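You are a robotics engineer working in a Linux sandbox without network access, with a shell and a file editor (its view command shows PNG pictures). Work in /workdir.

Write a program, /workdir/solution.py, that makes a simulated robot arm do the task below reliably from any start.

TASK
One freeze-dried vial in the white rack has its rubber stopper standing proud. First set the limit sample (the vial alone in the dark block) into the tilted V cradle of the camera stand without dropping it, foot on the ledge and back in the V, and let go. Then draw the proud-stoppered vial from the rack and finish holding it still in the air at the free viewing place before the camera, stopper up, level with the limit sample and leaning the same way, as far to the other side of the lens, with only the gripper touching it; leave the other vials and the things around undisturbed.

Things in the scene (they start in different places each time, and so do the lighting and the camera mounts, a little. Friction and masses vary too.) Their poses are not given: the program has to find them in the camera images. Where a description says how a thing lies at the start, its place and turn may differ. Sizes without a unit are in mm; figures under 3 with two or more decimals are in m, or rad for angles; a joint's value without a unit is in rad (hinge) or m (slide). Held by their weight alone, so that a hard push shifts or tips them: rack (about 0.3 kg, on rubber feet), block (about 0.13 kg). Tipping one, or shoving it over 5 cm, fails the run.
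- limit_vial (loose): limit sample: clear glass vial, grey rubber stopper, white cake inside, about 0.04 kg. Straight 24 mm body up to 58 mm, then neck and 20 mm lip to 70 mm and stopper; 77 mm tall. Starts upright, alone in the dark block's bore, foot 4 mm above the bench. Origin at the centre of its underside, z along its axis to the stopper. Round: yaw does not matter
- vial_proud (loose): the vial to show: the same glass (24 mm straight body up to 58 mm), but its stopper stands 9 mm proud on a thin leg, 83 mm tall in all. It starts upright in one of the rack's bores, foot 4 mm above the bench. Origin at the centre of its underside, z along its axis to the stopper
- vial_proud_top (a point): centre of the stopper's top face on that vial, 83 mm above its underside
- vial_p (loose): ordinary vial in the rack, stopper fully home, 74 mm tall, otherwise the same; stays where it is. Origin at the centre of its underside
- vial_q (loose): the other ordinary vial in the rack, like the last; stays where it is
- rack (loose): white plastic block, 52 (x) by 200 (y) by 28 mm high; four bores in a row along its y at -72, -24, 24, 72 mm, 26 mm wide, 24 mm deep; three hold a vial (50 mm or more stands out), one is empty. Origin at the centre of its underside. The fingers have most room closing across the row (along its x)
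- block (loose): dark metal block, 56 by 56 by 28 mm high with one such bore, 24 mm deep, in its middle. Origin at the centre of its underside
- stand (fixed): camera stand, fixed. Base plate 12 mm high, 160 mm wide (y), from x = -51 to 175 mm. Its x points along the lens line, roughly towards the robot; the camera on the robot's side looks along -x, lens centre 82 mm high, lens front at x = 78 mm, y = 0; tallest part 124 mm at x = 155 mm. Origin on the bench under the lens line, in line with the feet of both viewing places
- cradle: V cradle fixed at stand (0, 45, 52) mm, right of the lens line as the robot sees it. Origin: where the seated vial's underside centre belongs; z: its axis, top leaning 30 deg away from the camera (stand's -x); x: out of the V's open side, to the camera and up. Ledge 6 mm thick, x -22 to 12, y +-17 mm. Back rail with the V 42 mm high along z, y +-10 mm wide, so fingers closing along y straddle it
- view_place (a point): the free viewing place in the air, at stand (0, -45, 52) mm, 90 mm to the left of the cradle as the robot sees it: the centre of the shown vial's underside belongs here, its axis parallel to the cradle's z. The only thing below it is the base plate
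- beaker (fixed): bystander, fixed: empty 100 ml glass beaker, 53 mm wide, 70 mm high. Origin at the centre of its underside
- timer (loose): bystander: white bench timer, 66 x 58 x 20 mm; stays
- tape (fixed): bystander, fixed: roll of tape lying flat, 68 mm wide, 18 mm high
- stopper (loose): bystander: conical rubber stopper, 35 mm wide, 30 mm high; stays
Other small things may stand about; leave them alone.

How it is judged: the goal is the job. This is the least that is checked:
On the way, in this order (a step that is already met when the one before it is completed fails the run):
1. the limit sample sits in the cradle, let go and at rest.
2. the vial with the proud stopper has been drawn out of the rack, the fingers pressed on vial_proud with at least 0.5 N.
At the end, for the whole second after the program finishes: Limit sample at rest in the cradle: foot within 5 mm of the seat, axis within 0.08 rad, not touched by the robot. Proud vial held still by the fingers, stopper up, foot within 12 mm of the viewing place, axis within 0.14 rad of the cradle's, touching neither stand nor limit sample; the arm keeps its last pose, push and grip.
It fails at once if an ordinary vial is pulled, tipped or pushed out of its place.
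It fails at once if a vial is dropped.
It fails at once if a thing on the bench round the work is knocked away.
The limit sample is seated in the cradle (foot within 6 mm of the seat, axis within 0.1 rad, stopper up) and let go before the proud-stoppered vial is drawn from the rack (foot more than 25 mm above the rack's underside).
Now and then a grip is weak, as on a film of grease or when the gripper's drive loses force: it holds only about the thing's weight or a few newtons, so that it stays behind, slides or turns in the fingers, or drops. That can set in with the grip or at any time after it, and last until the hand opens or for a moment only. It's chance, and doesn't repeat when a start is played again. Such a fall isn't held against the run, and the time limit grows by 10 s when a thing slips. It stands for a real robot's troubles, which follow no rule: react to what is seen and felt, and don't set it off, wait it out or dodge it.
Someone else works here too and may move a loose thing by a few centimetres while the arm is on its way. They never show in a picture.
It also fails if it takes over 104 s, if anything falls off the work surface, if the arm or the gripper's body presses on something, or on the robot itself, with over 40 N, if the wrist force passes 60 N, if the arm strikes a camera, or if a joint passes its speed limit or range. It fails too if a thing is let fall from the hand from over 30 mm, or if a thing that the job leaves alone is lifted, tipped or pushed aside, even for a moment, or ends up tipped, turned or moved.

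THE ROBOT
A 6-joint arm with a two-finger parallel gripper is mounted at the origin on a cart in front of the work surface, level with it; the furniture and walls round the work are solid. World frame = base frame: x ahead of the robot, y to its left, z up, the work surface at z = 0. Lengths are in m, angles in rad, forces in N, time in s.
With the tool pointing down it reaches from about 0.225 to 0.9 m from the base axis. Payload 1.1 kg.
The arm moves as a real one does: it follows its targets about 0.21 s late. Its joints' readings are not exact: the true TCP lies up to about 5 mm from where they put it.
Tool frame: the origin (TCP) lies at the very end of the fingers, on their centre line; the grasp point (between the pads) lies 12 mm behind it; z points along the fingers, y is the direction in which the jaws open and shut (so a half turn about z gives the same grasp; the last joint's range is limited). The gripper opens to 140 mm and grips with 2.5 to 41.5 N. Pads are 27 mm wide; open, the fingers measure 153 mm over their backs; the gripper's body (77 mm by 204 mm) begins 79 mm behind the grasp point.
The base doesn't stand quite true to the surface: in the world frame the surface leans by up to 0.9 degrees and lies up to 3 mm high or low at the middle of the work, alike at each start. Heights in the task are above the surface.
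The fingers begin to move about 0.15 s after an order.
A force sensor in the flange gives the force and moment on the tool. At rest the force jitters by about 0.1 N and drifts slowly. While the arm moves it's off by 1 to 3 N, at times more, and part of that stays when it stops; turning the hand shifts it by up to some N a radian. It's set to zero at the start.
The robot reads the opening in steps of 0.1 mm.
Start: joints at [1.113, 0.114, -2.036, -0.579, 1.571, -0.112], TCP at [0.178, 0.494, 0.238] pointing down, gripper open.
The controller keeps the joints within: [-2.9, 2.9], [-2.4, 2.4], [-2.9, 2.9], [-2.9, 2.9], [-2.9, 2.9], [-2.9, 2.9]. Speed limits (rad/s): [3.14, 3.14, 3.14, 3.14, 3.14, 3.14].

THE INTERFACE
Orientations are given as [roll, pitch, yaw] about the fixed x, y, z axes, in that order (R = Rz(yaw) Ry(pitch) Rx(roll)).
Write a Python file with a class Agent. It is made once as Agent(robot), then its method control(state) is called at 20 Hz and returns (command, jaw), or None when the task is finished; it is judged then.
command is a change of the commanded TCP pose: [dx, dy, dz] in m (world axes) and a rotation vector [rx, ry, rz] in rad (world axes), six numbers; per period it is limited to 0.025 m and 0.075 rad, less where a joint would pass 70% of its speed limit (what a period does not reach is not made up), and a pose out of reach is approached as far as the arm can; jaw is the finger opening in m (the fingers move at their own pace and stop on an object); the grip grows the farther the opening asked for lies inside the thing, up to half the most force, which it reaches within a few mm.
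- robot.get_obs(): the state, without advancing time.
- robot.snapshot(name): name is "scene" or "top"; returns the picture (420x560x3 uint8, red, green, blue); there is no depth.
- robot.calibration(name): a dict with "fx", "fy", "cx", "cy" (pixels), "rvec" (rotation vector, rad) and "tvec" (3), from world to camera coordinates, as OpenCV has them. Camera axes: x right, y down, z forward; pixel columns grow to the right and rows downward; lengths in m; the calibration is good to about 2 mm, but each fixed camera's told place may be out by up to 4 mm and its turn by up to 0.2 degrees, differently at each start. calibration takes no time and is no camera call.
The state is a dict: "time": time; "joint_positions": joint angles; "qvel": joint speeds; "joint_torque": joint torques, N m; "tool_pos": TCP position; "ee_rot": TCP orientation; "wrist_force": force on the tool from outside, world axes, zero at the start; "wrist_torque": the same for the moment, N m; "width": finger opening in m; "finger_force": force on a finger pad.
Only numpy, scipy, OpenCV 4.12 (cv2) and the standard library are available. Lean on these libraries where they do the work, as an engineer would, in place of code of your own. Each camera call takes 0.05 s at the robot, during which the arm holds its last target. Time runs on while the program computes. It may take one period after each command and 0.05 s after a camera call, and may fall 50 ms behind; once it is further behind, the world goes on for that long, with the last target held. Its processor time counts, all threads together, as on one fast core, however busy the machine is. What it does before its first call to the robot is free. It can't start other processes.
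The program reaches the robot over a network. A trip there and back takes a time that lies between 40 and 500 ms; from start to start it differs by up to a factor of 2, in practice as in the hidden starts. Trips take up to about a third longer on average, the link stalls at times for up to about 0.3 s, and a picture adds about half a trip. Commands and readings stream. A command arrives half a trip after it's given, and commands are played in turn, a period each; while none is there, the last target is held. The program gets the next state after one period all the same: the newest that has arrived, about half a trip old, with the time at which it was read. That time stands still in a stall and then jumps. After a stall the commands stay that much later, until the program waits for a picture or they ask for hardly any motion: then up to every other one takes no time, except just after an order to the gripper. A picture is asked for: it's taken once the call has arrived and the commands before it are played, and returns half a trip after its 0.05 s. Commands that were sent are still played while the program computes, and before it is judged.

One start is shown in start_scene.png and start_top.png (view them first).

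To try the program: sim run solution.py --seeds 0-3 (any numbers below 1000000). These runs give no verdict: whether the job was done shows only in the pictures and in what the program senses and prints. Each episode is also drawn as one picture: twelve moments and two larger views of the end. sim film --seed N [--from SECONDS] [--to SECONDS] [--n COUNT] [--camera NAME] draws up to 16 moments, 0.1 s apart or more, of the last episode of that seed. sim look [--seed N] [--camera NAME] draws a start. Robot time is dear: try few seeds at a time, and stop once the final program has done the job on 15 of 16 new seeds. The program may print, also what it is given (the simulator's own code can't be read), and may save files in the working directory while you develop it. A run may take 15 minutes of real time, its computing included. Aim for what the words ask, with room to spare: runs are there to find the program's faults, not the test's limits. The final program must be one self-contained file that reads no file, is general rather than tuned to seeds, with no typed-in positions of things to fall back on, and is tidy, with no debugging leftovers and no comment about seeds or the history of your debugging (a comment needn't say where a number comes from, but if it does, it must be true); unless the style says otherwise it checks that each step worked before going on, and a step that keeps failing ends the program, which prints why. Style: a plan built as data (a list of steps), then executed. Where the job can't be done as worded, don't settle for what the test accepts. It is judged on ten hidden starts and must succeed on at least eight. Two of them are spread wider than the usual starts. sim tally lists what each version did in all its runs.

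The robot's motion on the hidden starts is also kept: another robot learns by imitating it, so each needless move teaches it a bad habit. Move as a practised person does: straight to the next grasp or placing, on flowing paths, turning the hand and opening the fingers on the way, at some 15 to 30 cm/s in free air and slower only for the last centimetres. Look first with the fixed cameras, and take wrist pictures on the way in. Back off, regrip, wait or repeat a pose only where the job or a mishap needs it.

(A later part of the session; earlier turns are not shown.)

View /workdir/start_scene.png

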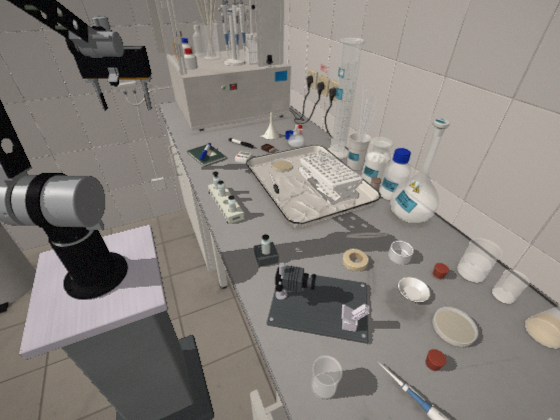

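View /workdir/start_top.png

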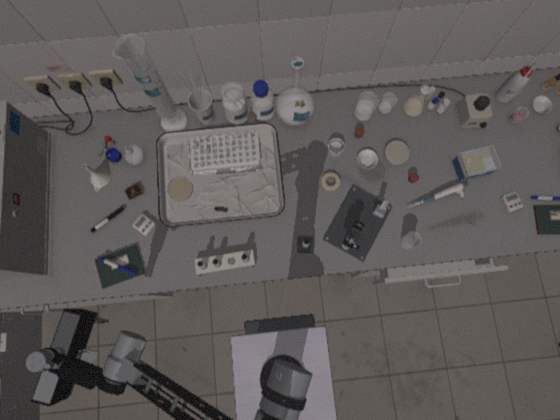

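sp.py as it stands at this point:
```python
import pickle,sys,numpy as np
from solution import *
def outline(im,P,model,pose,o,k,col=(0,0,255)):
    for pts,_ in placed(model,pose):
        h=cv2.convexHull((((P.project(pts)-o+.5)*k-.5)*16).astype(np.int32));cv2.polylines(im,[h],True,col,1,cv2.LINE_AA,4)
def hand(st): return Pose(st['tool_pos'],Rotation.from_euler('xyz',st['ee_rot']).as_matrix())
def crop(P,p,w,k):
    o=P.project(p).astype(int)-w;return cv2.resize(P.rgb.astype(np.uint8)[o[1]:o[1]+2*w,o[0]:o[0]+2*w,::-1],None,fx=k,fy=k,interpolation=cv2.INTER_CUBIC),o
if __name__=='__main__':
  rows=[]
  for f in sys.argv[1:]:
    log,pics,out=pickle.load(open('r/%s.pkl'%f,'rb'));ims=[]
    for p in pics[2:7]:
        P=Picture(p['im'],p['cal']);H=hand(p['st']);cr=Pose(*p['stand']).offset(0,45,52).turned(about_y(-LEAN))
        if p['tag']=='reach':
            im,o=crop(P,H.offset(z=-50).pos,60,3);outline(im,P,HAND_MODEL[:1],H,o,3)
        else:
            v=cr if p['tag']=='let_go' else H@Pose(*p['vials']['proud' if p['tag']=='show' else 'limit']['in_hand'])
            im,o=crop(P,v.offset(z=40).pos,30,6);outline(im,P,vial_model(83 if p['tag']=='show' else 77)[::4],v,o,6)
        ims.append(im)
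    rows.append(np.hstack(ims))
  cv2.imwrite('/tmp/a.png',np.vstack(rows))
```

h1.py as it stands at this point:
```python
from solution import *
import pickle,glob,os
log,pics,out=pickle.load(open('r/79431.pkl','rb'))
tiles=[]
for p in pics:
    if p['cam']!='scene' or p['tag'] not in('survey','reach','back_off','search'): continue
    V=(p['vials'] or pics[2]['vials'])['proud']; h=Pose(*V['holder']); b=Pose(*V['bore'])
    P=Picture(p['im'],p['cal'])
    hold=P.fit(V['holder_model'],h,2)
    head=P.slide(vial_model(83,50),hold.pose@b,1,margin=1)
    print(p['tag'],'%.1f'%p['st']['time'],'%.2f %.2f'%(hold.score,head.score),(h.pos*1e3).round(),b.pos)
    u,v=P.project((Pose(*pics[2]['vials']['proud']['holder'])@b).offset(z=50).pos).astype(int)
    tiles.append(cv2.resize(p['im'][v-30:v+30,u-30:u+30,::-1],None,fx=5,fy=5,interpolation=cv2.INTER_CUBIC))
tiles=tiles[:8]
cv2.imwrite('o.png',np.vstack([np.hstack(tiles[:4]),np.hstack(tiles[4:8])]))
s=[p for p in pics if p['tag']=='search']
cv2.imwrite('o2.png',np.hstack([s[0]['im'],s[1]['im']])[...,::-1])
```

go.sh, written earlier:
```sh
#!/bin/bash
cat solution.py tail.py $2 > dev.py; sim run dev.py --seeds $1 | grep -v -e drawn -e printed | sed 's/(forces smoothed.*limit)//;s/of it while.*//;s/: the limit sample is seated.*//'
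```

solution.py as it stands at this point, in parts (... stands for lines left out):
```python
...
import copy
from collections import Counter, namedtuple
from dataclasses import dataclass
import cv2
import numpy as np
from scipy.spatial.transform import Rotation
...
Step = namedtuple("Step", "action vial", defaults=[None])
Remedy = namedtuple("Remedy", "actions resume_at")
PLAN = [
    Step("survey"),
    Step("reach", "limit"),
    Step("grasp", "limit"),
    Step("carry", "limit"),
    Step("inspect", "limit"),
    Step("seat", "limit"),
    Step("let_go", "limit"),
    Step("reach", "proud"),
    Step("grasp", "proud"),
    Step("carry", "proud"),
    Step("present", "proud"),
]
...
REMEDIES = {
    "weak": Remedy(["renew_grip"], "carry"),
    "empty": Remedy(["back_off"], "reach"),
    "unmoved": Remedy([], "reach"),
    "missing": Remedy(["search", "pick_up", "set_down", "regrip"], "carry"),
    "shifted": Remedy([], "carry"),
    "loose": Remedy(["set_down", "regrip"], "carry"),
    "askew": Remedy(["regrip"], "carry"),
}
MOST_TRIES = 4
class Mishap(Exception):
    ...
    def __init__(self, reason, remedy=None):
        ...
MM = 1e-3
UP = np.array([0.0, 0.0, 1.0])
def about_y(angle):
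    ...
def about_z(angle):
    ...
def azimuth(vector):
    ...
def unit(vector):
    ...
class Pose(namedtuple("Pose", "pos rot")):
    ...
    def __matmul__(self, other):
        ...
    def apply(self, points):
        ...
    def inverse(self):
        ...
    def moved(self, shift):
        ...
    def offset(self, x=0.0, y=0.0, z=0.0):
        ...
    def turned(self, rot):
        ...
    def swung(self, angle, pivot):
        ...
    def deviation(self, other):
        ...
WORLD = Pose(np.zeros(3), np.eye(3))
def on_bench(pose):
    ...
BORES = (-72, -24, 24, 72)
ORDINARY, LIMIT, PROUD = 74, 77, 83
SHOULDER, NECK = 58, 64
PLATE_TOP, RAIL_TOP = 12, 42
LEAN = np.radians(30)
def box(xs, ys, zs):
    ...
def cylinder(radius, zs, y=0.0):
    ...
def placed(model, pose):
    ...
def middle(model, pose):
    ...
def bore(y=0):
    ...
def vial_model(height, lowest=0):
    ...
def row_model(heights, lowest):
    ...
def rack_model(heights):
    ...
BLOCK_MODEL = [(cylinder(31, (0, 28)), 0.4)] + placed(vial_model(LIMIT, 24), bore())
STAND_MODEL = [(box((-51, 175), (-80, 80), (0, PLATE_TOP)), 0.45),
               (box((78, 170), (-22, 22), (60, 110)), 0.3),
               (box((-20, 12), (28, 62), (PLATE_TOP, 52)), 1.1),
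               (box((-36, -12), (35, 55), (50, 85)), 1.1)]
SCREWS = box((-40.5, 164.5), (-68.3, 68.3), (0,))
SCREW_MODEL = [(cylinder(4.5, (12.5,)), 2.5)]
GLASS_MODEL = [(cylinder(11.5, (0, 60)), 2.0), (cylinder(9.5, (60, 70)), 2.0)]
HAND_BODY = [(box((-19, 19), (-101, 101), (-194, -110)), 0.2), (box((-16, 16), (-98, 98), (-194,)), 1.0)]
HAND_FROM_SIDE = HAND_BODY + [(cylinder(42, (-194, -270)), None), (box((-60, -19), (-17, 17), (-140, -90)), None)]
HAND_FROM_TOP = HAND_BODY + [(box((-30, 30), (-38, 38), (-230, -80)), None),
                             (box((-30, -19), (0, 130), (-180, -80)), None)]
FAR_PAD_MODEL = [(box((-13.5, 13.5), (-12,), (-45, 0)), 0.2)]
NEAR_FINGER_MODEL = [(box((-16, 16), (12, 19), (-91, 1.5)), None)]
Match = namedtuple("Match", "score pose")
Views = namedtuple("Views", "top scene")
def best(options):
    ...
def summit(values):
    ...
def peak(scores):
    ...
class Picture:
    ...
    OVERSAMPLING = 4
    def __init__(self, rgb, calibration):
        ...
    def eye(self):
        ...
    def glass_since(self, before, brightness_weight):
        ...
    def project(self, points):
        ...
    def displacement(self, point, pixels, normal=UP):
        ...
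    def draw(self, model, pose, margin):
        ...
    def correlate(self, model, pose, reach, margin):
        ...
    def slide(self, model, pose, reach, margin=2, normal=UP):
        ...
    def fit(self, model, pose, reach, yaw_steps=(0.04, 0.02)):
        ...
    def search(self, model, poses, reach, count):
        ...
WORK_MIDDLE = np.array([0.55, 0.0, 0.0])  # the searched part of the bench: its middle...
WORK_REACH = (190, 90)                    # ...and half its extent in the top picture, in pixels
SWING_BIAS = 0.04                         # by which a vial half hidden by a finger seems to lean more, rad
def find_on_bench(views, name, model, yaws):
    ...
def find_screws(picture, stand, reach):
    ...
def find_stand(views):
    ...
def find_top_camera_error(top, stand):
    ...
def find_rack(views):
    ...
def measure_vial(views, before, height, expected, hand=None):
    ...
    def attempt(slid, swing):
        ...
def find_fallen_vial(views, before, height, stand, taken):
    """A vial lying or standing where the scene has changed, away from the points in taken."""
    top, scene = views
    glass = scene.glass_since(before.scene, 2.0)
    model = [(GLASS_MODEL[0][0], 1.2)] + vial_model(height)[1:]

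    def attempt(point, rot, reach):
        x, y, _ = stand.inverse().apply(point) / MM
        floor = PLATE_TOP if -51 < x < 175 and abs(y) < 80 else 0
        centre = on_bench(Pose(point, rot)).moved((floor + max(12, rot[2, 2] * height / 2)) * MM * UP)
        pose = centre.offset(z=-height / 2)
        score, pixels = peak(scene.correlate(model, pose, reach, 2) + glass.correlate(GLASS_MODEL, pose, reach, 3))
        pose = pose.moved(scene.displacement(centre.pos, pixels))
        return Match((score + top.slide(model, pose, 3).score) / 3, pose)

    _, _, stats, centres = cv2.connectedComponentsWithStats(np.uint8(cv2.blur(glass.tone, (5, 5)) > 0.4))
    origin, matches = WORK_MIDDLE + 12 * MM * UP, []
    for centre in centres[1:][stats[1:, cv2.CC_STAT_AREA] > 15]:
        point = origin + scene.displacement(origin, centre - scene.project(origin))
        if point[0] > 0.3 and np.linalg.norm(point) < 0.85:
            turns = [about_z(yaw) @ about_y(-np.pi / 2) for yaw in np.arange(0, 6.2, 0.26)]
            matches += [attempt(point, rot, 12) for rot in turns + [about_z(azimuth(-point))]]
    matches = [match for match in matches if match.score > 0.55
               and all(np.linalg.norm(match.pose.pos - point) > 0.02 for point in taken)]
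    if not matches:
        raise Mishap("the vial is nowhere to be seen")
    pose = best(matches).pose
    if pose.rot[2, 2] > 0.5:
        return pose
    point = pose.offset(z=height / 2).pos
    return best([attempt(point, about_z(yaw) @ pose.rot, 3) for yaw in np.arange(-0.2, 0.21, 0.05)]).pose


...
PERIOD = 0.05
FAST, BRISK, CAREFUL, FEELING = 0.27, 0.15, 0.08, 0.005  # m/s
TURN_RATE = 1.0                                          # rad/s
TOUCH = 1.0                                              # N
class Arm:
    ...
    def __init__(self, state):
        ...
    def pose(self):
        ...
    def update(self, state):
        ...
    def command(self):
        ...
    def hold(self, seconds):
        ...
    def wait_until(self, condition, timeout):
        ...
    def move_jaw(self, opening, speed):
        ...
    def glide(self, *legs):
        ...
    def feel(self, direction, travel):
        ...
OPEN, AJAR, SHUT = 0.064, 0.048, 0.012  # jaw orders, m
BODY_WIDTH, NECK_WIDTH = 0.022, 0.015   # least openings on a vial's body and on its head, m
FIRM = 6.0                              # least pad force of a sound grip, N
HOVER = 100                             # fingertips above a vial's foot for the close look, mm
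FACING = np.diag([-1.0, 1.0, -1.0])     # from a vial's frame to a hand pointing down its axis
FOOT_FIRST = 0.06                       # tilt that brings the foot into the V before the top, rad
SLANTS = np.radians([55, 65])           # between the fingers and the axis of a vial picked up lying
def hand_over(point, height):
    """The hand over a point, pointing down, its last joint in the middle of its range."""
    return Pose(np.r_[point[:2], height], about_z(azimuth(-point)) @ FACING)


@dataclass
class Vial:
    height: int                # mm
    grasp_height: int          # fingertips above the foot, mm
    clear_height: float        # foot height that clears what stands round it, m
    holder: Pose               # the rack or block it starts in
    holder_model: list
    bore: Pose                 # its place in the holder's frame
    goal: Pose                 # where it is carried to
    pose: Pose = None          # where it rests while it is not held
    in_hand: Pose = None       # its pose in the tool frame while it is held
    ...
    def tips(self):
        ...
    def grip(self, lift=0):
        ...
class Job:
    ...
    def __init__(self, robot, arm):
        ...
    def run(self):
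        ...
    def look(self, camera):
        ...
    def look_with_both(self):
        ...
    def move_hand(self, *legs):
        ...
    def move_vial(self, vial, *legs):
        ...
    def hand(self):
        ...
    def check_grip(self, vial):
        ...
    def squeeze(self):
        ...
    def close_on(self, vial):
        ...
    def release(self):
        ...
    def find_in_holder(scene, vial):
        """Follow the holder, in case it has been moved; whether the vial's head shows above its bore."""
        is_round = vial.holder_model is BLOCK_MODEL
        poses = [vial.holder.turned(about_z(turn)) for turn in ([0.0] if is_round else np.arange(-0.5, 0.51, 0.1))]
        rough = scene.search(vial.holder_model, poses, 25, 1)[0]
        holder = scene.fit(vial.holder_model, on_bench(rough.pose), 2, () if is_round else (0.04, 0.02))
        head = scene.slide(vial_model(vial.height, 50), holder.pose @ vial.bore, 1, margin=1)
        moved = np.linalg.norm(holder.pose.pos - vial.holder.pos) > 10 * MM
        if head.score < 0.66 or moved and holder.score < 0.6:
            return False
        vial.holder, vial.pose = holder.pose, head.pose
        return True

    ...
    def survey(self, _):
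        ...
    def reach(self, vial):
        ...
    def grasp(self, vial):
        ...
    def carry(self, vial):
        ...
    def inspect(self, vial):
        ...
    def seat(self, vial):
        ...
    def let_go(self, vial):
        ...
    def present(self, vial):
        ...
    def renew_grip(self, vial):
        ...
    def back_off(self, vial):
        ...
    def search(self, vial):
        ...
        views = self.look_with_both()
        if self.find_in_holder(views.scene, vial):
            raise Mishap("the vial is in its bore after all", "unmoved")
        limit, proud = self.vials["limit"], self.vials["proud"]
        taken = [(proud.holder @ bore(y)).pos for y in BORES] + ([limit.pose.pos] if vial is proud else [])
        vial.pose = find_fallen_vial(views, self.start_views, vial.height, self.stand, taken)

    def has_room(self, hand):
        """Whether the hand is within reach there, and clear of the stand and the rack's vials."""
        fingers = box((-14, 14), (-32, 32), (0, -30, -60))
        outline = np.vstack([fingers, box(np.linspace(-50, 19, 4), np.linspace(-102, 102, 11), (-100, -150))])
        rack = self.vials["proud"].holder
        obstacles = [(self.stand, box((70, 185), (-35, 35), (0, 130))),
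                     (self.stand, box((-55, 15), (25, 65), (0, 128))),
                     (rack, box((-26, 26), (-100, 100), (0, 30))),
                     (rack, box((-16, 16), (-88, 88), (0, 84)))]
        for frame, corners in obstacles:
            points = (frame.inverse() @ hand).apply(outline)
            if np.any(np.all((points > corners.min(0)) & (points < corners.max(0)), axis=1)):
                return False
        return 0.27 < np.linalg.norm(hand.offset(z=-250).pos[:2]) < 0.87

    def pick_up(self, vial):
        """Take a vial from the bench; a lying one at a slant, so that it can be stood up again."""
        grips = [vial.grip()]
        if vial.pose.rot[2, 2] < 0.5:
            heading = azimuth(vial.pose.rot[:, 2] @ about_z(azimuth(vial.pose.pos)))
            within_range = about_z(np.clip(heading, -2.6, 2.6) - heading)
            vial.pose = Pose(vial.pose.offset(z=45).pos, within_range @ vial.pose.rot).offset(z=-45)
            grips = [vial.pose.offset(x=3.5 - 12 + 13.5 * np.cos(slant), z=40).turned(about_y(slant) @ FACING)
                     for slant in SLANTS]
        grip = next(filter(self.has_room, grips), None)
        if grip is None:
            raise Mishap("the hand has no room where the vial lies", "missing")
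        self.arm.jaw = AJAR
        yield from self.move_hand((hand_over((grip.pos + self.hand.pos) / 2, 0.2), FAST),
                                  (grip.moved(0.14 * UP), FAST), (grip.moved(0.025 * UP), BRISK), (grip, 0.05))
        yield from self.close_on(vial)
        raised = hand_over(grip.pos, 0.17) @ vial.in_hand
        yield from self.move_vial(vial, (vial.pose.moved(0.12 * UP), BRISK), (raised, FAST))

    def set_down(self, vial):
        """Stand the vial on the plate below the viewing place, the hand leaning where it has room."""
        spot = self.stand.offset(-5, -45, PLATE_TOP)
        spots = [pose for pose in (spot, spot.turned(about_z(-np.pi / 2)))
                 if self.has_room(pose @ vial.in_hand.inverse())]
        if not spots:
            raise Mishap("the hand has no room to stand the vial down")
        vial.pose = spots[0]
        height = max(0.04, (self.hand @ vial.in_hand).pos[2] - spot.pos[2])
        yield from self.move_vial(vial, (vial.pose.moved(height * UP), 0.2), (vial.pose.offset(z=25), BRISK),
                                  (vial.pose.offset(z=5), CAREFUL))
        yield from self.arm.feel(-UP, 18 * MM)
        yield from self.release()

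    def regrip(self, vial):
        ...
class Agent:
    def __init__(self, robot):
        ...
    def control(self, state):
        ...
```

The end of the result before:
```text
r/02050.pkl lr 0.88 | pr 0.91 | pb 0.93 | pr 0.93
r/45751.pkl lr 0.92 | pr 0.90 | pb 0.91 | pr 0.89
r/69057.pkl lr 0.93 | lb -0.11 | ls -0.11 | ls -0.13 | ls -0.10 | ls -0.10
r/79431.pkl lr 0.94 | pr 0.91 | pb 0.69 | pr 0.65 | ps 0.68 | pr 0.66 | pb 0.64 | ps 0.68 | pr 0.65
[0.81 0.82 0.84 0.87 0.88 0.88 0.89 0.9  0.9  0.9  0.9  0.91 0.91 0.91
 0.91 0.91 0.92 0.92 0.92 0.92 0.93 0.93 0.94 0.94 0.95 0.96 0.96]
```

```bash
cd /workdir && python3 - <<'E'
s=open('solution.py').read()
def rep(a,b):
    global s
    assert s.count(a)==1,a
    s=s.replace(a,b)
rep('''        if head.score < 0.66 or moved and holder.score < 0.6:
            return False
        vial.holder, vial.pose = holder.pose, head.pose
''','''        if head.score < max(0.66, 0.85 * vial.head_score) or moved and holder.score < 0.6:
            return False
        vial.holder, (vial.head_score, vial.pose) = holder.pose, head
''')
rep('''    in_hand: Pose = None ''','''    head_score: float = 0.0    # how well its head matched when it was last seen in its bore
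    in_hand: Pose = None ''')
open('solution.py','w').write(s)
E
cat > h3.py <<'E'
from solution import *
import pickle
np.set_printoptions(precision=2,suppress=True)
log,pics,out=pickle.load(open('r/69057.pkl','rb'))
p=pics[-1]; st=Pose(*p['stand']); v=Pose(*p['vials']['limit']['pose'])
l=st.inverse()@v; print(l.pos*1e3,l.rot[:,2])
for slant in np.radians([45,55,65,75]):
    hand=v.offset(x=3.5 - 12 + 13.5 * np.cos(slant), z=40).turned(about_y(slant) @ FACING)
    fingers = box((-14, 14), (-32, 32), (0, -30, -60))
    outline = np.vstack([fingers, box(np.linspace(-50, 19, 4), np.linspace(-102, 102, 11), (-100, -150))])
    pts=(st.inverse()@hand).apply(outline)
    for c in (box((70, 185), (-35, 35), (0, 130)),box((-55, 15), (25, 65), (0, 128))):
        print(round(np.degrees(slant)),(pts[np.all((pts>c.min(0))&(pts<c.max(0)),1)]*1e3).round().tolist(),np.linalg.norm(hand.offset(z=-250).pos[:2]))
E
python3 h3.py
```

```text
[ 48.98 -56.43  23.75] [-0.95  0.32  0.  ]
45 [] 0.8477451205817916
45 [[-18.0, 31.0, 115.0], [-12.0, 50.0, 115.0], [-34.0, 36.0, 98.0], [-27.0, 56.0, 98.0], [-49.0, 41.0, 82.0], [-42.0, 61.0, 82.0]] 0.8477451205817916
55 [] 0.8158657603769607
55 [[-3.0, 26.0, 120.0], [4.0, 45.0, 120.0], [11.0, 64.0, 120.0], [-20.0, 32.0, 107.0], [-14.0, 51.0, 107.0], [-38.0, 38.0, 94.0], [-32.0, 57.0, 94.0]] 0.8158657603769607
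65 [] 0.7799771248267263
65 [[-6.0, 27.0, 113.0], [1.0, 46.0, 113.0], [-26.0, 34.0, 104.0], [-19.0, 53.0, 104.0]] 0.7799771248267263
75 [] 0.7412436784239391
75 [[-11.0, 29.0, 110.0], [-5.0, 48.0, 110.0]] 0.7412436784239391
```

```bash
cd /workdir && python3 - <<'E'
s=open('solution.py').read()
def rep(a,b):
    global s
    assert s.count(a)==1,a
    s=s.replace(a,b)
rep('''    def has_room(self, hand):
        """Whether the hand is within reach there, and clear of the stand and the rack's vials."""
''','''    def has_room(self, hand, vial):
        """Whether the hand, handling this vial, is within reach there and clear of the stand and the rack."""
''')
rep('''        obstacles = [(self.stand, box((70''','''        cradle_top = 95 if vial is self.vials["limit"] else 128  # empty, or with the limit sample in it
        obstacles = [(self.stand, box((70''')
rep("(25, 65), (0, 128)))","(25, 65), (0, cradle_top)))")
rep("grip = next(filter(self.has_room, grips), None)","grip = next((grip for grip in grips if self.has_room(grip, vial)), None)")
rep("if self.has_room(pose @ vial.in_hand.inverse())]","if self.has_room(pose @ vial.in_hand.inverse(), vial)]")
open('solution.py','w').write(s)
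E
sed 's/__F__/limit=[(45,8,0.03)]/' inj.py > i1.py; ./go.sh 58 i1.py;  sed 's/__F__/proud=[(38,8,0.03)]/' inj.py > i1.py; ./go.sh 59 i1.py
```

```text
seed 58: ran (57.06 s, 1.78 s 
  peaks : {'wrist_N': 11.66, 'joint_speed': 0.5}
    INJECT limit 45 8 0.03
    9.5 s, carry limit: the vial has slid down to its neck
    9.6 s, carry limit: the fingers are empty
    11.2 s, back_off limit: the vial is not seen in its bore
     feel True 2.4
     held 0.86 0.96 [-9.3 -0.  -1.9] 0.06 vs goal [-8.4 -4.3 -1.4] F21
     feel True 5.9
     feel True 6.9
     SEATED 0.85 [-0.3  1.  -1. ] 0.01
    The limit sample is seen 1.0 mm and 0.01 rad off its seat.
     held 0.93 0.95 [-2.  1. -1.] 0.02 vs goal [-1.9 -0.1 -0.1] F21
    The proud-stoppered vial is seen 1.4 mm and 0.00 rad off the viewing place.
    Done
    key 69057
1 run
seed 59: ran (69.94 s, 2.68 s 
  peaks : {'wrist_N': 33.32, 'joint_speed': 0.31}
     held 0.91 0.94 [-0.5  0.   0.1] -0.02 vs goal [ 0.9 -3.7  0.2] F21
     feel True 5.3
     feel True 5.4
     SEATED 0.87 [0.8 0.  1. ] -0.01
    The limit sample is seen 0.2 mm and 0.01 rad off its seat.
    INJECT proud 38 8 0.03
    26.3 s, carry proud: the vial has slid down to its neck
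    26.4 s, carry proud: the fingers are empty
    28.0 s, back_off proud: the vial is not seen in its bore
    40.5 s, pick_up proud: the fingers have not closed firmly on the vial's body
    42.9 s, back_off proud: the vial is not seen in its bore
    52.9 s, pick_up proud: the fingers have not closed firmly on the vial's body
    55.2 s, back_off proud: the vial is not seen in its bore
    66.1 s, pick_up proud: the fingers have not closed firmly on the vial's body
    68.4 s, back_off proud: the vial is not seen in its bore
    Giving up: back_off has failed 4 times.
    key 79431
1 run
```

```bash
cd /workdir && cat > h4.py <<'E'
from sp import *
log,pics,out=pickle.load(open('r/79431.pkl','rb'))
s=[i for i,p in enumerate(pics) if p['tag']=='search']
tiles=[[],[]]
for i in s:
    p=pics[i]; P=Picture(p['im'],p['cal'])
    nxt=[q for q in pics[i:] if q['tag']=='back_off'][0]
    v=Pose(*nxt['vials']['proud']['pose'])
    im,o=crop(P,v.offset(z=40).pos,30,6); outline(im,P,vial_model(83)[::4],v,o,6); tiles[p['cam']=='top'].append(im)
cv2.imwrite('o.png',np.vstack([np.hstack(t) for t in tiles]))
for n,st,t,j in log:
    if np.linalg.norm(st['wrist_force'])>12: print(n,st['time'],np.round(st['wrist_force'],1),st['width'])
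E
python3 h4.py | head -20
```

View /workdir/o.png

```text
pick_up 52.825 [-6.6 -4.  10.6] 0.047952
back_off 52.8667 [-7.5 -4.9 12.1] 0.047952
back_off 52.9167 [-8.1 -5.5 13.1] 0.047952
back_off 53.2083 [-8.  -6.8 18. ] 0.022896
back_off 53.2583 [-14.6  -9.   25.9] 0.017856
back_off 53.3167 [-12.1  -7.9  22.9] 0.015408
back_off 53.3583 [-13.6  -6.6  22.5] 0.016704
back_off 53.4167 [-18.   -6.3  26.8] 0.020016
back_off 53.4667 [-18.6  -5.5  25.4] 0.023328
back_off 53.525 [-17.7  -4.6  24.1] 0.027360000000000002
back_off 53.5667 [-18.7  -2.7  24.4] 0.031104
back_off 53.6167 [-17.9  -1.6  23.6] 0.036432
back_off 53.6667 [-17.4  -1.6  22.2] 0.042192
back_off 53.7167 [-14.3  -1.3  18.9] 0.045936000000000005
back_off 53.7667 [-11.5  -0.8  15.5] 0.047232
back_off 53.825 [-10.6  -0.8  14.6] 0.047664
back_off 53.875 [-8.5 -0.2 10.5] 0.047808
```

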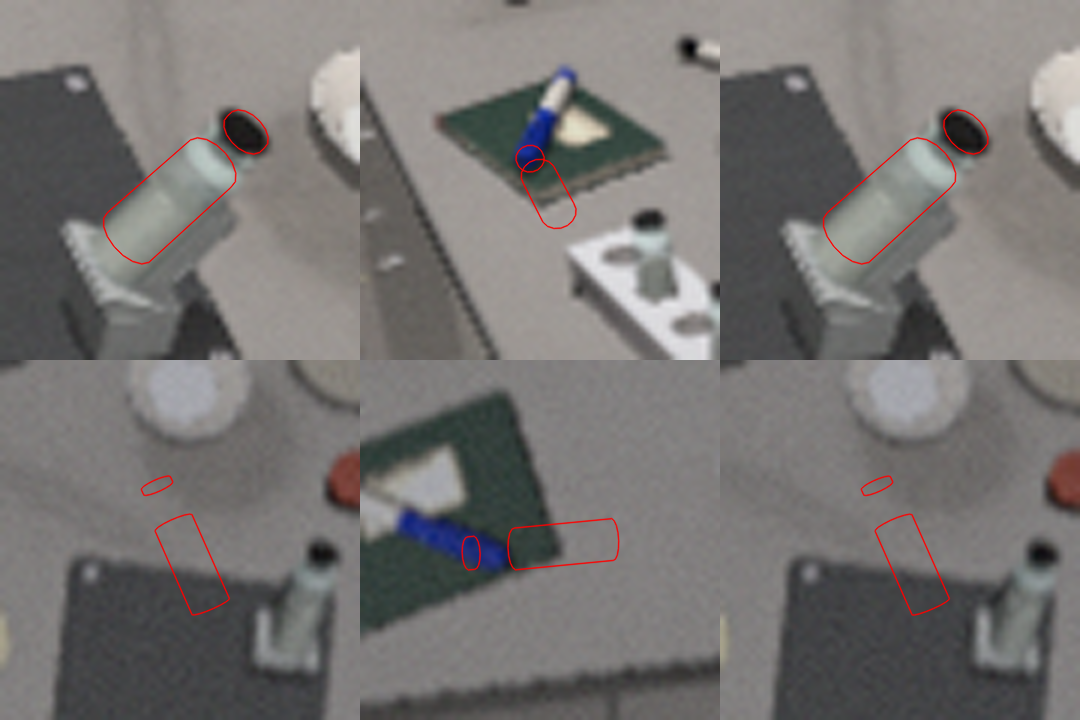

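```bash
cd /workdir && ls r | wc -l; ls; cat > h5.py <<'E'
from sp import *
import glob
for f in glob.glob('r*/*.pkl')+glob.glob('*.pkl'):
  try: log,pics,out=pickle.load(open(f,'rb'))
  except Exception as e: continue
  s=[i for i,p in enumerate(pics) if p['tag']=='search' and p['cam']=='top']
  for i in s:
    def pic(p):
        P=Picture(p['im'],p['cal'])
        if p['cam']=='top': P.view=P.view@WORLD.moved(pics[i]['te'])
        return P
    before=Views(pic(pics[0]),pic(pics[1])); views=Views(pic(pics[i]),pic(pics[i+1]))
    name='proud' if any(n=='let_go' and st['time']<pics[i]['st']['time'] for n,st,t,j in log) else 'limit'
    V=pics[i]['vials']; h=V[name]['height']
    taken=[(Pose(*V['proud']['holder'])@bore(y)).pos for y in BORES]+([V['limit']['pose'][0]] if name=='proud' else [])
    try: pose=find_fallen_vial(views,before,h,Pose(*pics[i]['stand']),taken)
    except Mishap as e: print(f,e); continue
    model = [(GLASS_MODEL[0][0], 1.2)] + vial_model(h)[1:]
    ch=copy.copy(views.top); ch.tone=cv2.GaussianBlur(np.abs(views.top.tone-before.top.tone),(3,3),0.6)
    ax=views.top.project(pose.apply(box((0,),(0,),np.linspace(5,h,12))))
    print(f,name,'scene %.2f top %.2f topglass %.2f'%(views.scene.slide(model,pose,2).score,views.top.slide(model,pose,3).score,views.top.glass_since(before.top,2.0).slide(GLASS_MODEL,pose,3,3).score),
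      'change',cv2.remap(cv2.dilate(ch.tone,np.ones((3,3))),np.float32(ax)[None],None,1).mean())
E
python3 h5.py
```

```text
14
b2.py
b3.py
bench.py
d
dev.py
e
exp.py
go.sh
grab.py
h1.py
h2.py
h3.py
h4.py
i1.py
i2.py
i3.py
inj.py
lg.py
lg2.py
mkb.py
o.png
o2.png
pics
probe.py
r
r0
r1
r2
r3
r4
r5
r6
sol_v20.py
solution.py
sp.py
start_scene.png
start_top.png
t1.py
t10.py
t11.py
t12.py
t13.py
t14.py
t15.py
t16.py
t17.py
t18.py
t19.py
t2.py
t20.py
t21.py
t3.py
t4.py
t5.py
t6.py
t7.py
t8.py
t9.py
tail.py
vis.py
wk.py
wk2.py
r6/45091.pkl proud scene 0.91 top 0.82 topglass 0.84 change 0.38954246
r6/45091.pkl proud scene 0.90 top 0.80 topglass 0.82 change 0.38187823
r6/45091.pkl proud scene 0.91 top 0.80 topglass 0.81 change 0.3806219
r6/08358.pkl proud scene 0.86 top 0.82 topglass 0.80 change 0.24812202
r6/15196.pkl limit scene 0.72 top 0.72 topglass 0.82 change 0.21377443
r6/15196.pkl proud scene 0.93 top 0.88 topglass 0.85 change 0.37089
r6/15196.pkl proud scene 0.92 top 0.86 topglass 0.88 change 0.34367988
r6/45751.pkl proud scene 0.84 top 0.91 topglass 0.15 change 0.17149366
r6/45751.pkl proud scene 0.84 top 0.91 topglass 0.25 change 0.16349727
r6/45751.pkl proud scene 0.84 top 0.91 topglass 0.24 change 0.16976012
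r6/45751.pkl proud scene 0.84 top 0.91 topglass 0.23 change 0.18985601
r6/34768.pkl limit scene 0.68 top 0.73 topglass 0.85 change 0.13211474
r5/45091.pkl proud scene 0.91 top 0.82 topglass 0.84 change 0.38954246
r5/45091.pkl proud scene 0.90 top 0.80 topglass 0.82 change 0.38187823
r5/45091.pkl proud scene 0.91 top 0.80 topglass 0.81 change 0.3806219
r5/60760.pkl limit scene 0.95 top 0.80 topglass 0.53 change 0.24336548
r5/08358.pkl proud scene 0.86 top 0.82 topglass 0.80 change 0.24812202
r5/15196.pkl limit scene 0.72 top 0.72 topglass 0.82 change 0.21377443
r5/15196.pkl proud scene 0.93 top 0.88 topglass 0.85 change 0.37089
r5/15196.pkl proud scene 0.92 top 0.86 topglass 0.88 change 0.34367988
r5/34768.pkl limit scene 0.68 top 0.73 topglass 0.85 change 0.13211474
r5/64060.pkl proud scene 0.88 top 0.83 topglass 0.56 change 0.37657818
r/69057.pkl limit scene 0.72 top 0.54 topglass 0.91 change 0.49491802
r/79431.pkl proud scene 0.84 top 0.13 topglass 0.23 change 0.040076382
r/79431.pkl proud scene 0.69 top 0.64 topglass 0.05 change 0.06550922
r/79431.pkl proud scene 0.84 top 0.12 topglass 0.24 change 0.03945572
```

```bash
cd /workdir && python3 - <<'E'
s=open('solution.py').read()
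def rep(a,b):
    global s
    assert s.count(a)==1,a
    s=s.replace(a,b)
rep('''    """A vial lying or standing where the scene has changed, away from the points in taken."""''',
'''    """A vial lying or standing where both pictures have changed, away from the points in taken."""''')
rep('''    model = [(GLASS_MODEL[0][0], 1.2)] + vial_model(height)[1:]

''','''    change_above = cv2.dilate(cv2.GaussianBlur(np.abs(top.tone - before.top.tone), (3, 3), 0.6), None)
    model = [(GLASS_MODEL[0][0], 1.2)] + vial_model(height)[1:]

    def is_new(pose):
        axis = top.project(pose.apply(box((0,), (0,), np.linspace(5, height, 12))))
        changed = cv2.remap(change_above, np.float32(axis)[None], None, cv2.INTER_LINEAR).mean() > 0.1
        return changed and all(np.linalg.norm(pose.pos - point) > 0.02 for point in taken)

''')
rep('''    matches = [match for match in matches if match.score > 0.55
               and all(np.linalg.norm(match.pose.pos - point) > 0.02 for point in taken)]
''','''    matches = [match for match in matches if match.score > 0.55 and is_new(match.pose)]
''')
open('solution.py','w').write(s)
E
python3 h5.py; awk 'length>120' solution.py
```

```text
r6/45091.pkl proud scene 0.91 top 0.82 topglass 0.84 change 0.38954246
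r6/45091.pkl proud scene 0.90 top 0.80 topglass 0.82 change 0.38187823
r6/45091.pkl proud scene 0.91 top 0.80 topglass 0.81 change 0.3806219
r6/08358.pkl proud scene 0.86 top 0.82 topglass 0.80 change 0.24812202
r6/15196.pkl limit scene 0.72 top 0.72 topglass 0.82 change 0.21377443
r6/15196.pkl proud scene 0.93 top 0.88 topglass 0.85 change 0.37089
r6/15196.pkl proud scene 0.92 top 0.86 topglass 0.88 change 0.34367988
r6/45751.pkl proud scene 0.84 top 0.91 topglass 0.15 change 0.17149366
r6/45751.pkl proud scene 0.84 top 0.91 topglass 0.25 change 0.16349727
r6/45751.pkl proud scene 0.84 top 0.91 topglass 0.24 change 0.16976012
r6/45751.pkl proud scene 0.84 top 0.91 topglass 0.23 change 0.18985601
r6/34768.pkl limit scene 0.68 top 0.73 topglass 0.85 change 0.13211474
r5/45091.pkl proud scene 0.91 top 0.82 topglass 0.84 change 0.38954246
r5/45091.pkl proud scene 0.90 top 0.80 topglass 0.82 change 0.38187823
r5/45091.pkl proud scene 0.91 top 0.80 topglass 0.81 change 0.3806219
r5/60760.pkl limit scene 0.95 top 0.80 topglass 0.53 change 0.24336548
r5/08358.pkl proud scene 0.86 top 0.82 topglass 0.80 change 0.24812202
r5/15196.pkl limit scene 0.72 top 0.72 topglass 0.82 change 0.21377443
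r5/15196.pkl proud scene 0.93 top 0.88 topglass 0.85 change 0.37089
r5/15196.pkl proud scene 0.92 top 0.86 topglass 0.88 change 0.34367988
r5/34768.pkl limit scene 0.68 top 0.73 topglass 0.85 change 0.13211474
r5/64060.pkl proud scene 0.88 top 0.83 topglass 0.56 change 0.37657818
r/69057.pkl limit scene 0.72 top 0.54 topglass 0.91 change 0.49491802
r/79431.pkl the vial is nowhere to be seen
r/79431.pkl the vial is nowhere to be seen
r/79431.pkl the vial is nowhere to be seen
```

```bash
cd /workdir && sim run solution.py --seeds 60-63
```

```text
seed 60: ran (30.21 s, 1.66 s of it while the program computed)
  peaks (forces smoothed over 0.04 s; joint_speed as a share of its limit): {'wrist_N': 2.0, 'joint_speed': 0.31}
  printed:
    The limit sample is seen 1.1 mm and 0.02 rad off its seat.
    The proud-stoppered vial is seen 1.7 mm and 0.00 rad off the viewing place.
    Done: the limit sample is seated and the proud-stoppered vial is shown.
seed 61: ran (30.4 s, 1.62 s of it while the program computed)
  peaks (forces smoothed over 0.04 s; joint_speed as a share of its limit): {'wrist_N': 9.57, 'joint_speed': 0.32}
  printed:
    The limit sample is seen 1.0 mm and 0.01 rad off its seat.
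    The proud-stoppered vial is seen 1.8 mm and 0.00 rad off the viewing place.
    Done: the limit sample is seated and the proud-stoppered vial is shown.
seed 62: ran (39.44 s, 1.74 s of it while the program computed)
  peaks (forces smoothed over 0.04 s; joint_speed as a share of its limit): {'wrist_N': 6.87, 'joint_speed': 0.32}
  printed:
    The limit sample is seen 1.1 mm and 0.02 rad off its seat.
    23.6 s, reach proud: the vial is not seen in its bore
    27.6 s, search proud: the vial is in its bore after all
    The proud-stoppered vial is seen 3.6 mm and 0.00 rad off the viewing place.
    Done: the limit sample is seated and the proud-stoppered vial is shown.
seed 63: ran (30.95 s, 1.58 s of it while the program computed)
  peaks (forces smoothed over 0.04 s; joint_speed as a share of its limit): {'wrist_N': 7.63, 'joint_speed': 0.24}
  printed:
    The limit sample is seen 1.6 mm and 0.02 rad off its seat.
    The proud-stoppered vial is seen 1.0 mm and 0.00 rad off the viewing place.
    Done: the limit sample is seated and the proud-stoppered vial is shown.
seed 60 drawn, picture: /workdir/pics/film_109_60.png
seed 61 drawn, picture: /workdir/pics/film_109_61.png
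seed 62 drawn, picture: /workdir/pics/film_109_62.png
seed 63 drawn, picture: /workdir/pics/film_109_63.png
4 run
```

```bash
cd /workdir && sim film --seed 62 --from 19 --to 32 --n 12; ./go.sh 62
```

View /workdir/pics/film_109_62.png

```text
picture: /workdir/pics/part_7_62.png
seed 62: ran (45.7 s, 1.77 s 
  peaks : {'wrist_N': 6.94, 'joint_speed': 0.32}
     held 0.92 0.93 [-0.5  1.   1.1] -0.02 vs goal [ 1.3 -5.   1. ] F21
     feel True 4.5
     feel True 5.9
     SEATED 0.86 [ 1.4 -1.   0. ] -0.02
    The limit sample is seen 1.1 mm and 0.02 rad off its seat.
    23.2 s, reach proud: the vial is not seen in its bore
    27.4 s, search proud: the vial is in its bore after all
    29.9 s, reach proud: the vial is not seen in its bore
    33.9 s, search proud: the vial is in its bore after all
     held 0.92 0.94 [-2.3  1.  -1. ] 0.01 vs goal [-2.5 -0.2 -0. ] F20
    The proud-stoppered vial is seen 2.2 mm and 0.00 rad off the viewing place.
    Done
    key 03068
1 run
```

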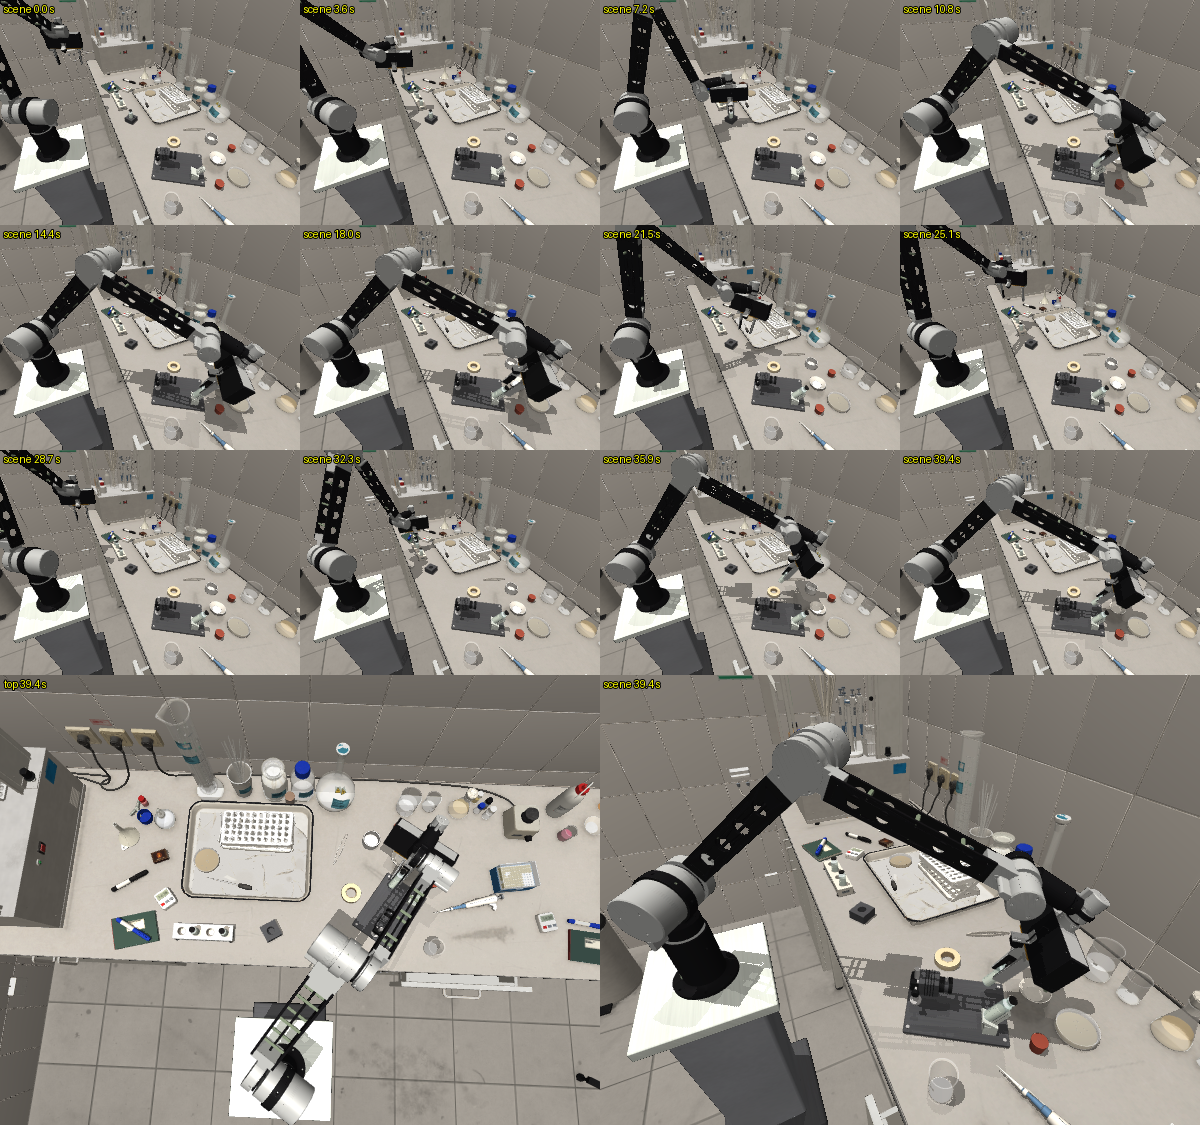

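```bash
cd /workdir && cat > h1.py <<'E'
from sp import *
log,pics,out=pickle.load(open('r/03068.pkl','rb'))
tiles=[]
for p in pics:
    if p['cam']!='scene' or p['tag'] not in('survey','reach','back_off','search'): continue
    V=(p['vials'] or pics[2]['vials'])['proud']; h=Pose(*V['holder']); b=Pose(*V['bore'])
    P=Picture(p['im'],p['cal'])
    poses = [h.turned(about_z(turn)) for turn in np.arange(-0.5, 0.51, 0.1)]
    rough = P.search(V['holder_model'], poses, 25, 3)
    hold=P.fit(V['holder_model'],on_bench(rough[0].pose),2)
    head=P.slide(vial_model(83,50),hold.pose@b,1,margin=1)
    h0=P.fit(V['holder_model'],h,2)
    print(p['tag'],'%.1f'%p['st']['time'],'%.2f %.2f'%(hold.score,head.score),((hold.pose.pos-h.pos)*1e3).round(),'| stay %.2f %.2f'%(h0.score,P.slide(vial_model(83,50),h@b,1,margin=1).score),[round(float(r.score),2) for r in rough])
    im,o=crop(P,(h@b).offset(z=30).pos,30,5); outline(im,P,vial_model(83)[::4],hold.pose@b,o,5); tiles.append(im)
tiles=(tiles*2)[:8]
cv2.imwrite('o.png',np.vstack([np.hstack(tiles[:4]),np.hstack(tiles[4:8])]))
E
python3 h1.py
```

View /workdir/o.png

```text
survey 1.0 0.82 0.69 [0. 0. 0.] | stay 0.82 0.69 [0.79, 0.45, 0.41]
reach 5.1 0.54 0.21 [-1.  2.  0.] | stay 0.54 0.23 [0.48, 0.44, 0.43]
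reach 23.2 0.71 0.65 [1. 1. 0.] | stay 0.71 0.65 [0.67, 0.47, 0.46]
search 27.4 0.83 0.68 [0. 1. 0.] | stay 0.83 0.69 [0.79, 0.45, 0.41]
reach 29.9 0.71 0.66 [ 0.  0. -0.] | stay 0.71 0.65 [0.68, 0.47, 0.46]
search 33.9 0.82 0.69 [-0. -0. -0.] | stay 0.82 0.69 [0.79, 0.44, 0.41]
reach 36.4 0.71 0.68 [0. 0. 0.] | stay 0.71 0.68 [0.68, 0.47, 0.45]
```

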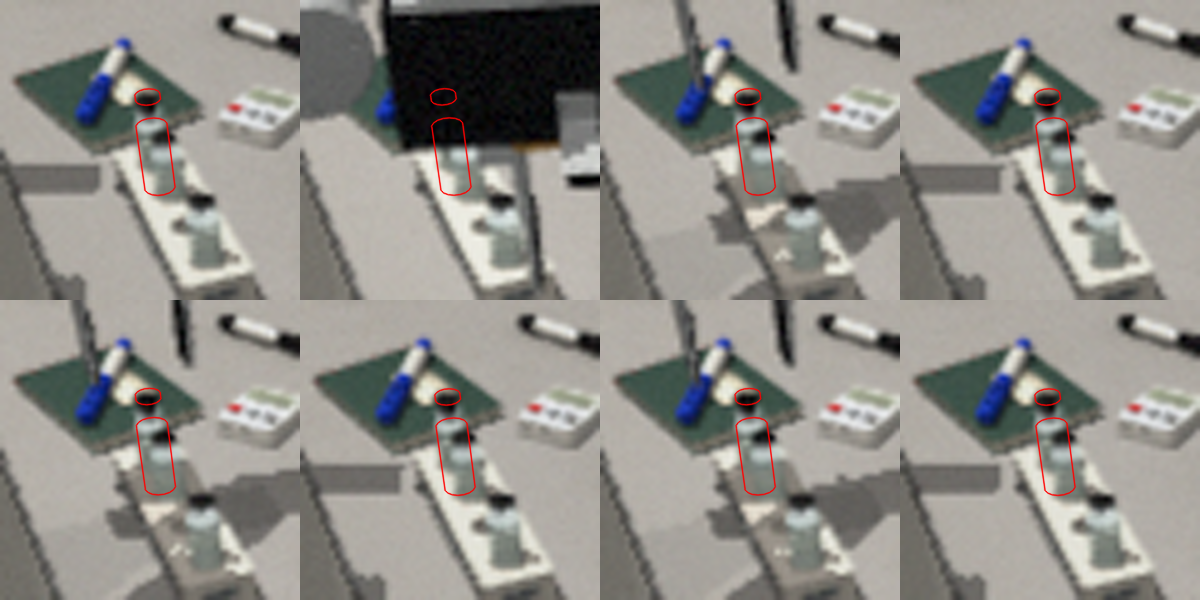

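```bash
cd /workdir && python3 - <<'E'
s=open('solution.py').read()
a="if head.score < max(0.66, 0.85 * vial.head_score) or"
assert a in s
open('solution.py','w').write(s.replace(a,"if head.score < max(0.45, 0.85 * vial.head_score) or"))
E
cat grab.py; ls d | head -5; ls d | wc -l; ls e | head -3
cat > h6.py <<'E'
from sp import *
import glob
seen=set();res=[]
for f in glob.glob('r*/*.pkl'):
  k=f.split('/')[1]
  if k in seen: continue
  try: log,pics,out=pickle.load(open(f,'rb'))
  except Exception: continue
  seen.add(k)
  P={p['cam']:Picture(p['im'],p['cal']) for p in pics[:2]}
  if len(P)<2: continue
  pose,row=find_rack(Views(P['top'],P['scene'])); sc=P['scene']
  rows = [[PROUD if k == proud else ORDINARY if row[k] else 0 for k in range(4)] for proud in np.flatnonzero(row)]
  r=sorted((sc.slide(row_model(q, 50), pose, 2, margin=1).score for q in rows),reverse=True)
  im,o=crop(sc,pose.offset(z=55).pos,25,6)
  u=((sc.project((pose@bore(BORES[row.index(83)])).offset(z=83).pos)-o+.5)*6).astype(int); cv2.arrowedLine(im,tuple(u+[45,-25]),tuple(u+[18,-8]),(0,0,255),2)
  res.append((r[0]-r[1],r[0],k,row,im))
res.sort(key=lambda r:r[0])
for r in res: print('%.3f %.2f'%r[:2],r[2],r[3])
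cv2.imwrite('o.png',np.vstack([np.hstack([r[4] for r in res[i:i+4]]) for i in (0,4,8)]))
E
python3 h6.py
```

View /workdir/o.png

```text
import numpy as np, cv2, pickle, time, os
class Agent:
    def __init__(s, robot):
        s.r=robot
    def control(s, st):
        d={'st':st}
        for n in ('scene','top'):
            d[n]=[s.r.snapshot(n) for _ in range(2)]
            d['c'+n]=s.r.calibration(n)
        k=len(os.listdir('/workdir/d'))
        pickle.dump(d,open('/workdir/d/g%03d.pkl'%k,'wb'))
        return None
g000.pkl
g001.pkl
g002.pkl
g003.pkl
g004.pkl
24
e000.pkl
e001.pkl
0.062 0.84 69968.pkl [74, 0, 74, 83]
0.078 0.85 80390.pkl [74, 0, 83, 74]
0.093 0.87 96540.pkl [74, 0, 74, 83]
0.105 0.87 07979.pkl [74, 0, 83, 74]
0.120 0.85 03068.pkl [74, 0, 74, 83]
0.129 0.86 83374.pkl [83, 0, 74, 74]
0.131 0.87 04755.pkl [83, 0, 74, 74]
0.133 0.90 45751.pkl [83, 0, 74, 74]
0.152 0.84 57457.pkl [74, 0, 74, 83]
0.153 0.86 72245.pkl [83, 0, 74, 74]
0.156 0.89 69057.pkl [74, 0, 83, 74]
0.157 0.89 30243.pkl [74, 0, 83, 74]
0.168 0.92 39538.pkl [74, 0, 74, 83]
0.172 0.94 45091.pkl [74, 0, 74, 83]
0.173 0.94 72641.pkl [74, 0, 74, 83]
0.175 0.89 09673.pkl [74, 0, 74, 83]
0.175 0.89 79431.pkl [74, 0, 74, 83]
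0.178 0.92 62411.pkl [74, 0, 74, 83]
0.178 0.89 51326.pkl [74, 0, 83, 74]
0.179 0.91 08358.pkl [74, 0, 83, 74]
0.180 0.90 19681.pkl [74, 0, 74, 83]
0.182 0.93 14687.pkl [74, 0, 74, 83]
0.185 0.88 46969.pkl [74, 0, 74, 83]
0.185 0.95 58566.pkl [83, 0, 74, 74]
0.188 0.94 04955.pkl [74, 0, 83, 74]
0.188 0.95 70905.pkl [74, 0, 74, 83]
0.188 0.94 08199.pkl [83, 0, 74, 74]
0.190 0.91 67816.pkl [74, 0, 74, 83]
0.193 0.91 34768.pkl [74, 0, 74, 83]
0.193 0.91 54931.pkl [83, 0, 74, 74]
0.193 0.89 02050.pkl [74, 0, 74, 83]
0.194 0.91 56370.pkl [74, 0, 74, 83]
0.194 0.93 45641.pkl [74, 0, 83, 74]
0.197 0.97 64060.pkl [83, 0, 74, 74]
0.199 0.86 85141.pkl [74, 0, 74, 83]
0.200 0.89 53541.pkl [74, 0, 74, 83]
0.200 0.90 27792.pkl [74, 0, 83, 74]
0.201 0.91 93032.pkl [74, 0, 74, 83]
0.203 0.94 88404.pkl [83, 0, 74, 74]
0.205 0.94 26500.pkl [83, 0, 74, 74]
0.205 0.92 24215.pkl [83, 0, 74, 74]
0.206 0.91 32814.pkl [74, 0, 83, 74]
0.206 0.90 13809.pkl [83, 0, 74, 74]
0.207 0.94 74628.pkl [74, 0, 74, 83]
0.207 0.94 40437.pkl [83, 0, 74, 74]
0.209 0.96 51965.pkl [74, 0, 83, 74]
0.213 0.80 58652.pkl [83, 0, 74, 74]
0.214 0.90 27588.pkl [74, 0, 74, 83]
0.216 0.92 89962.pkl [83, 0, 74, 74]
0.229 0.92 02700.pkl [83, 0, 74, 74]
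0.233 0.92 21807.pkl [74, 0, 83, 74]
0.233 0.91 29993.pkl [74, 0, 83, 74]
0.235 0.91 66276.pkl [83, 0, 74, 74]
0.242 0.86 60760.pkl [74, 0, 83, 74]
0.243 0.91 35422.pkl [74, 0, 83, 74]
0.244 0.92 15196.pkl [83, 0, 74, 74]
0.248 0.89 61095.pkl [74, 0, 83, 74]
0.248 0.95 94003.pkl [74, 0, 83, 74]
0.254 0.92 24328.pkl [74, 0, 83, 74]
```

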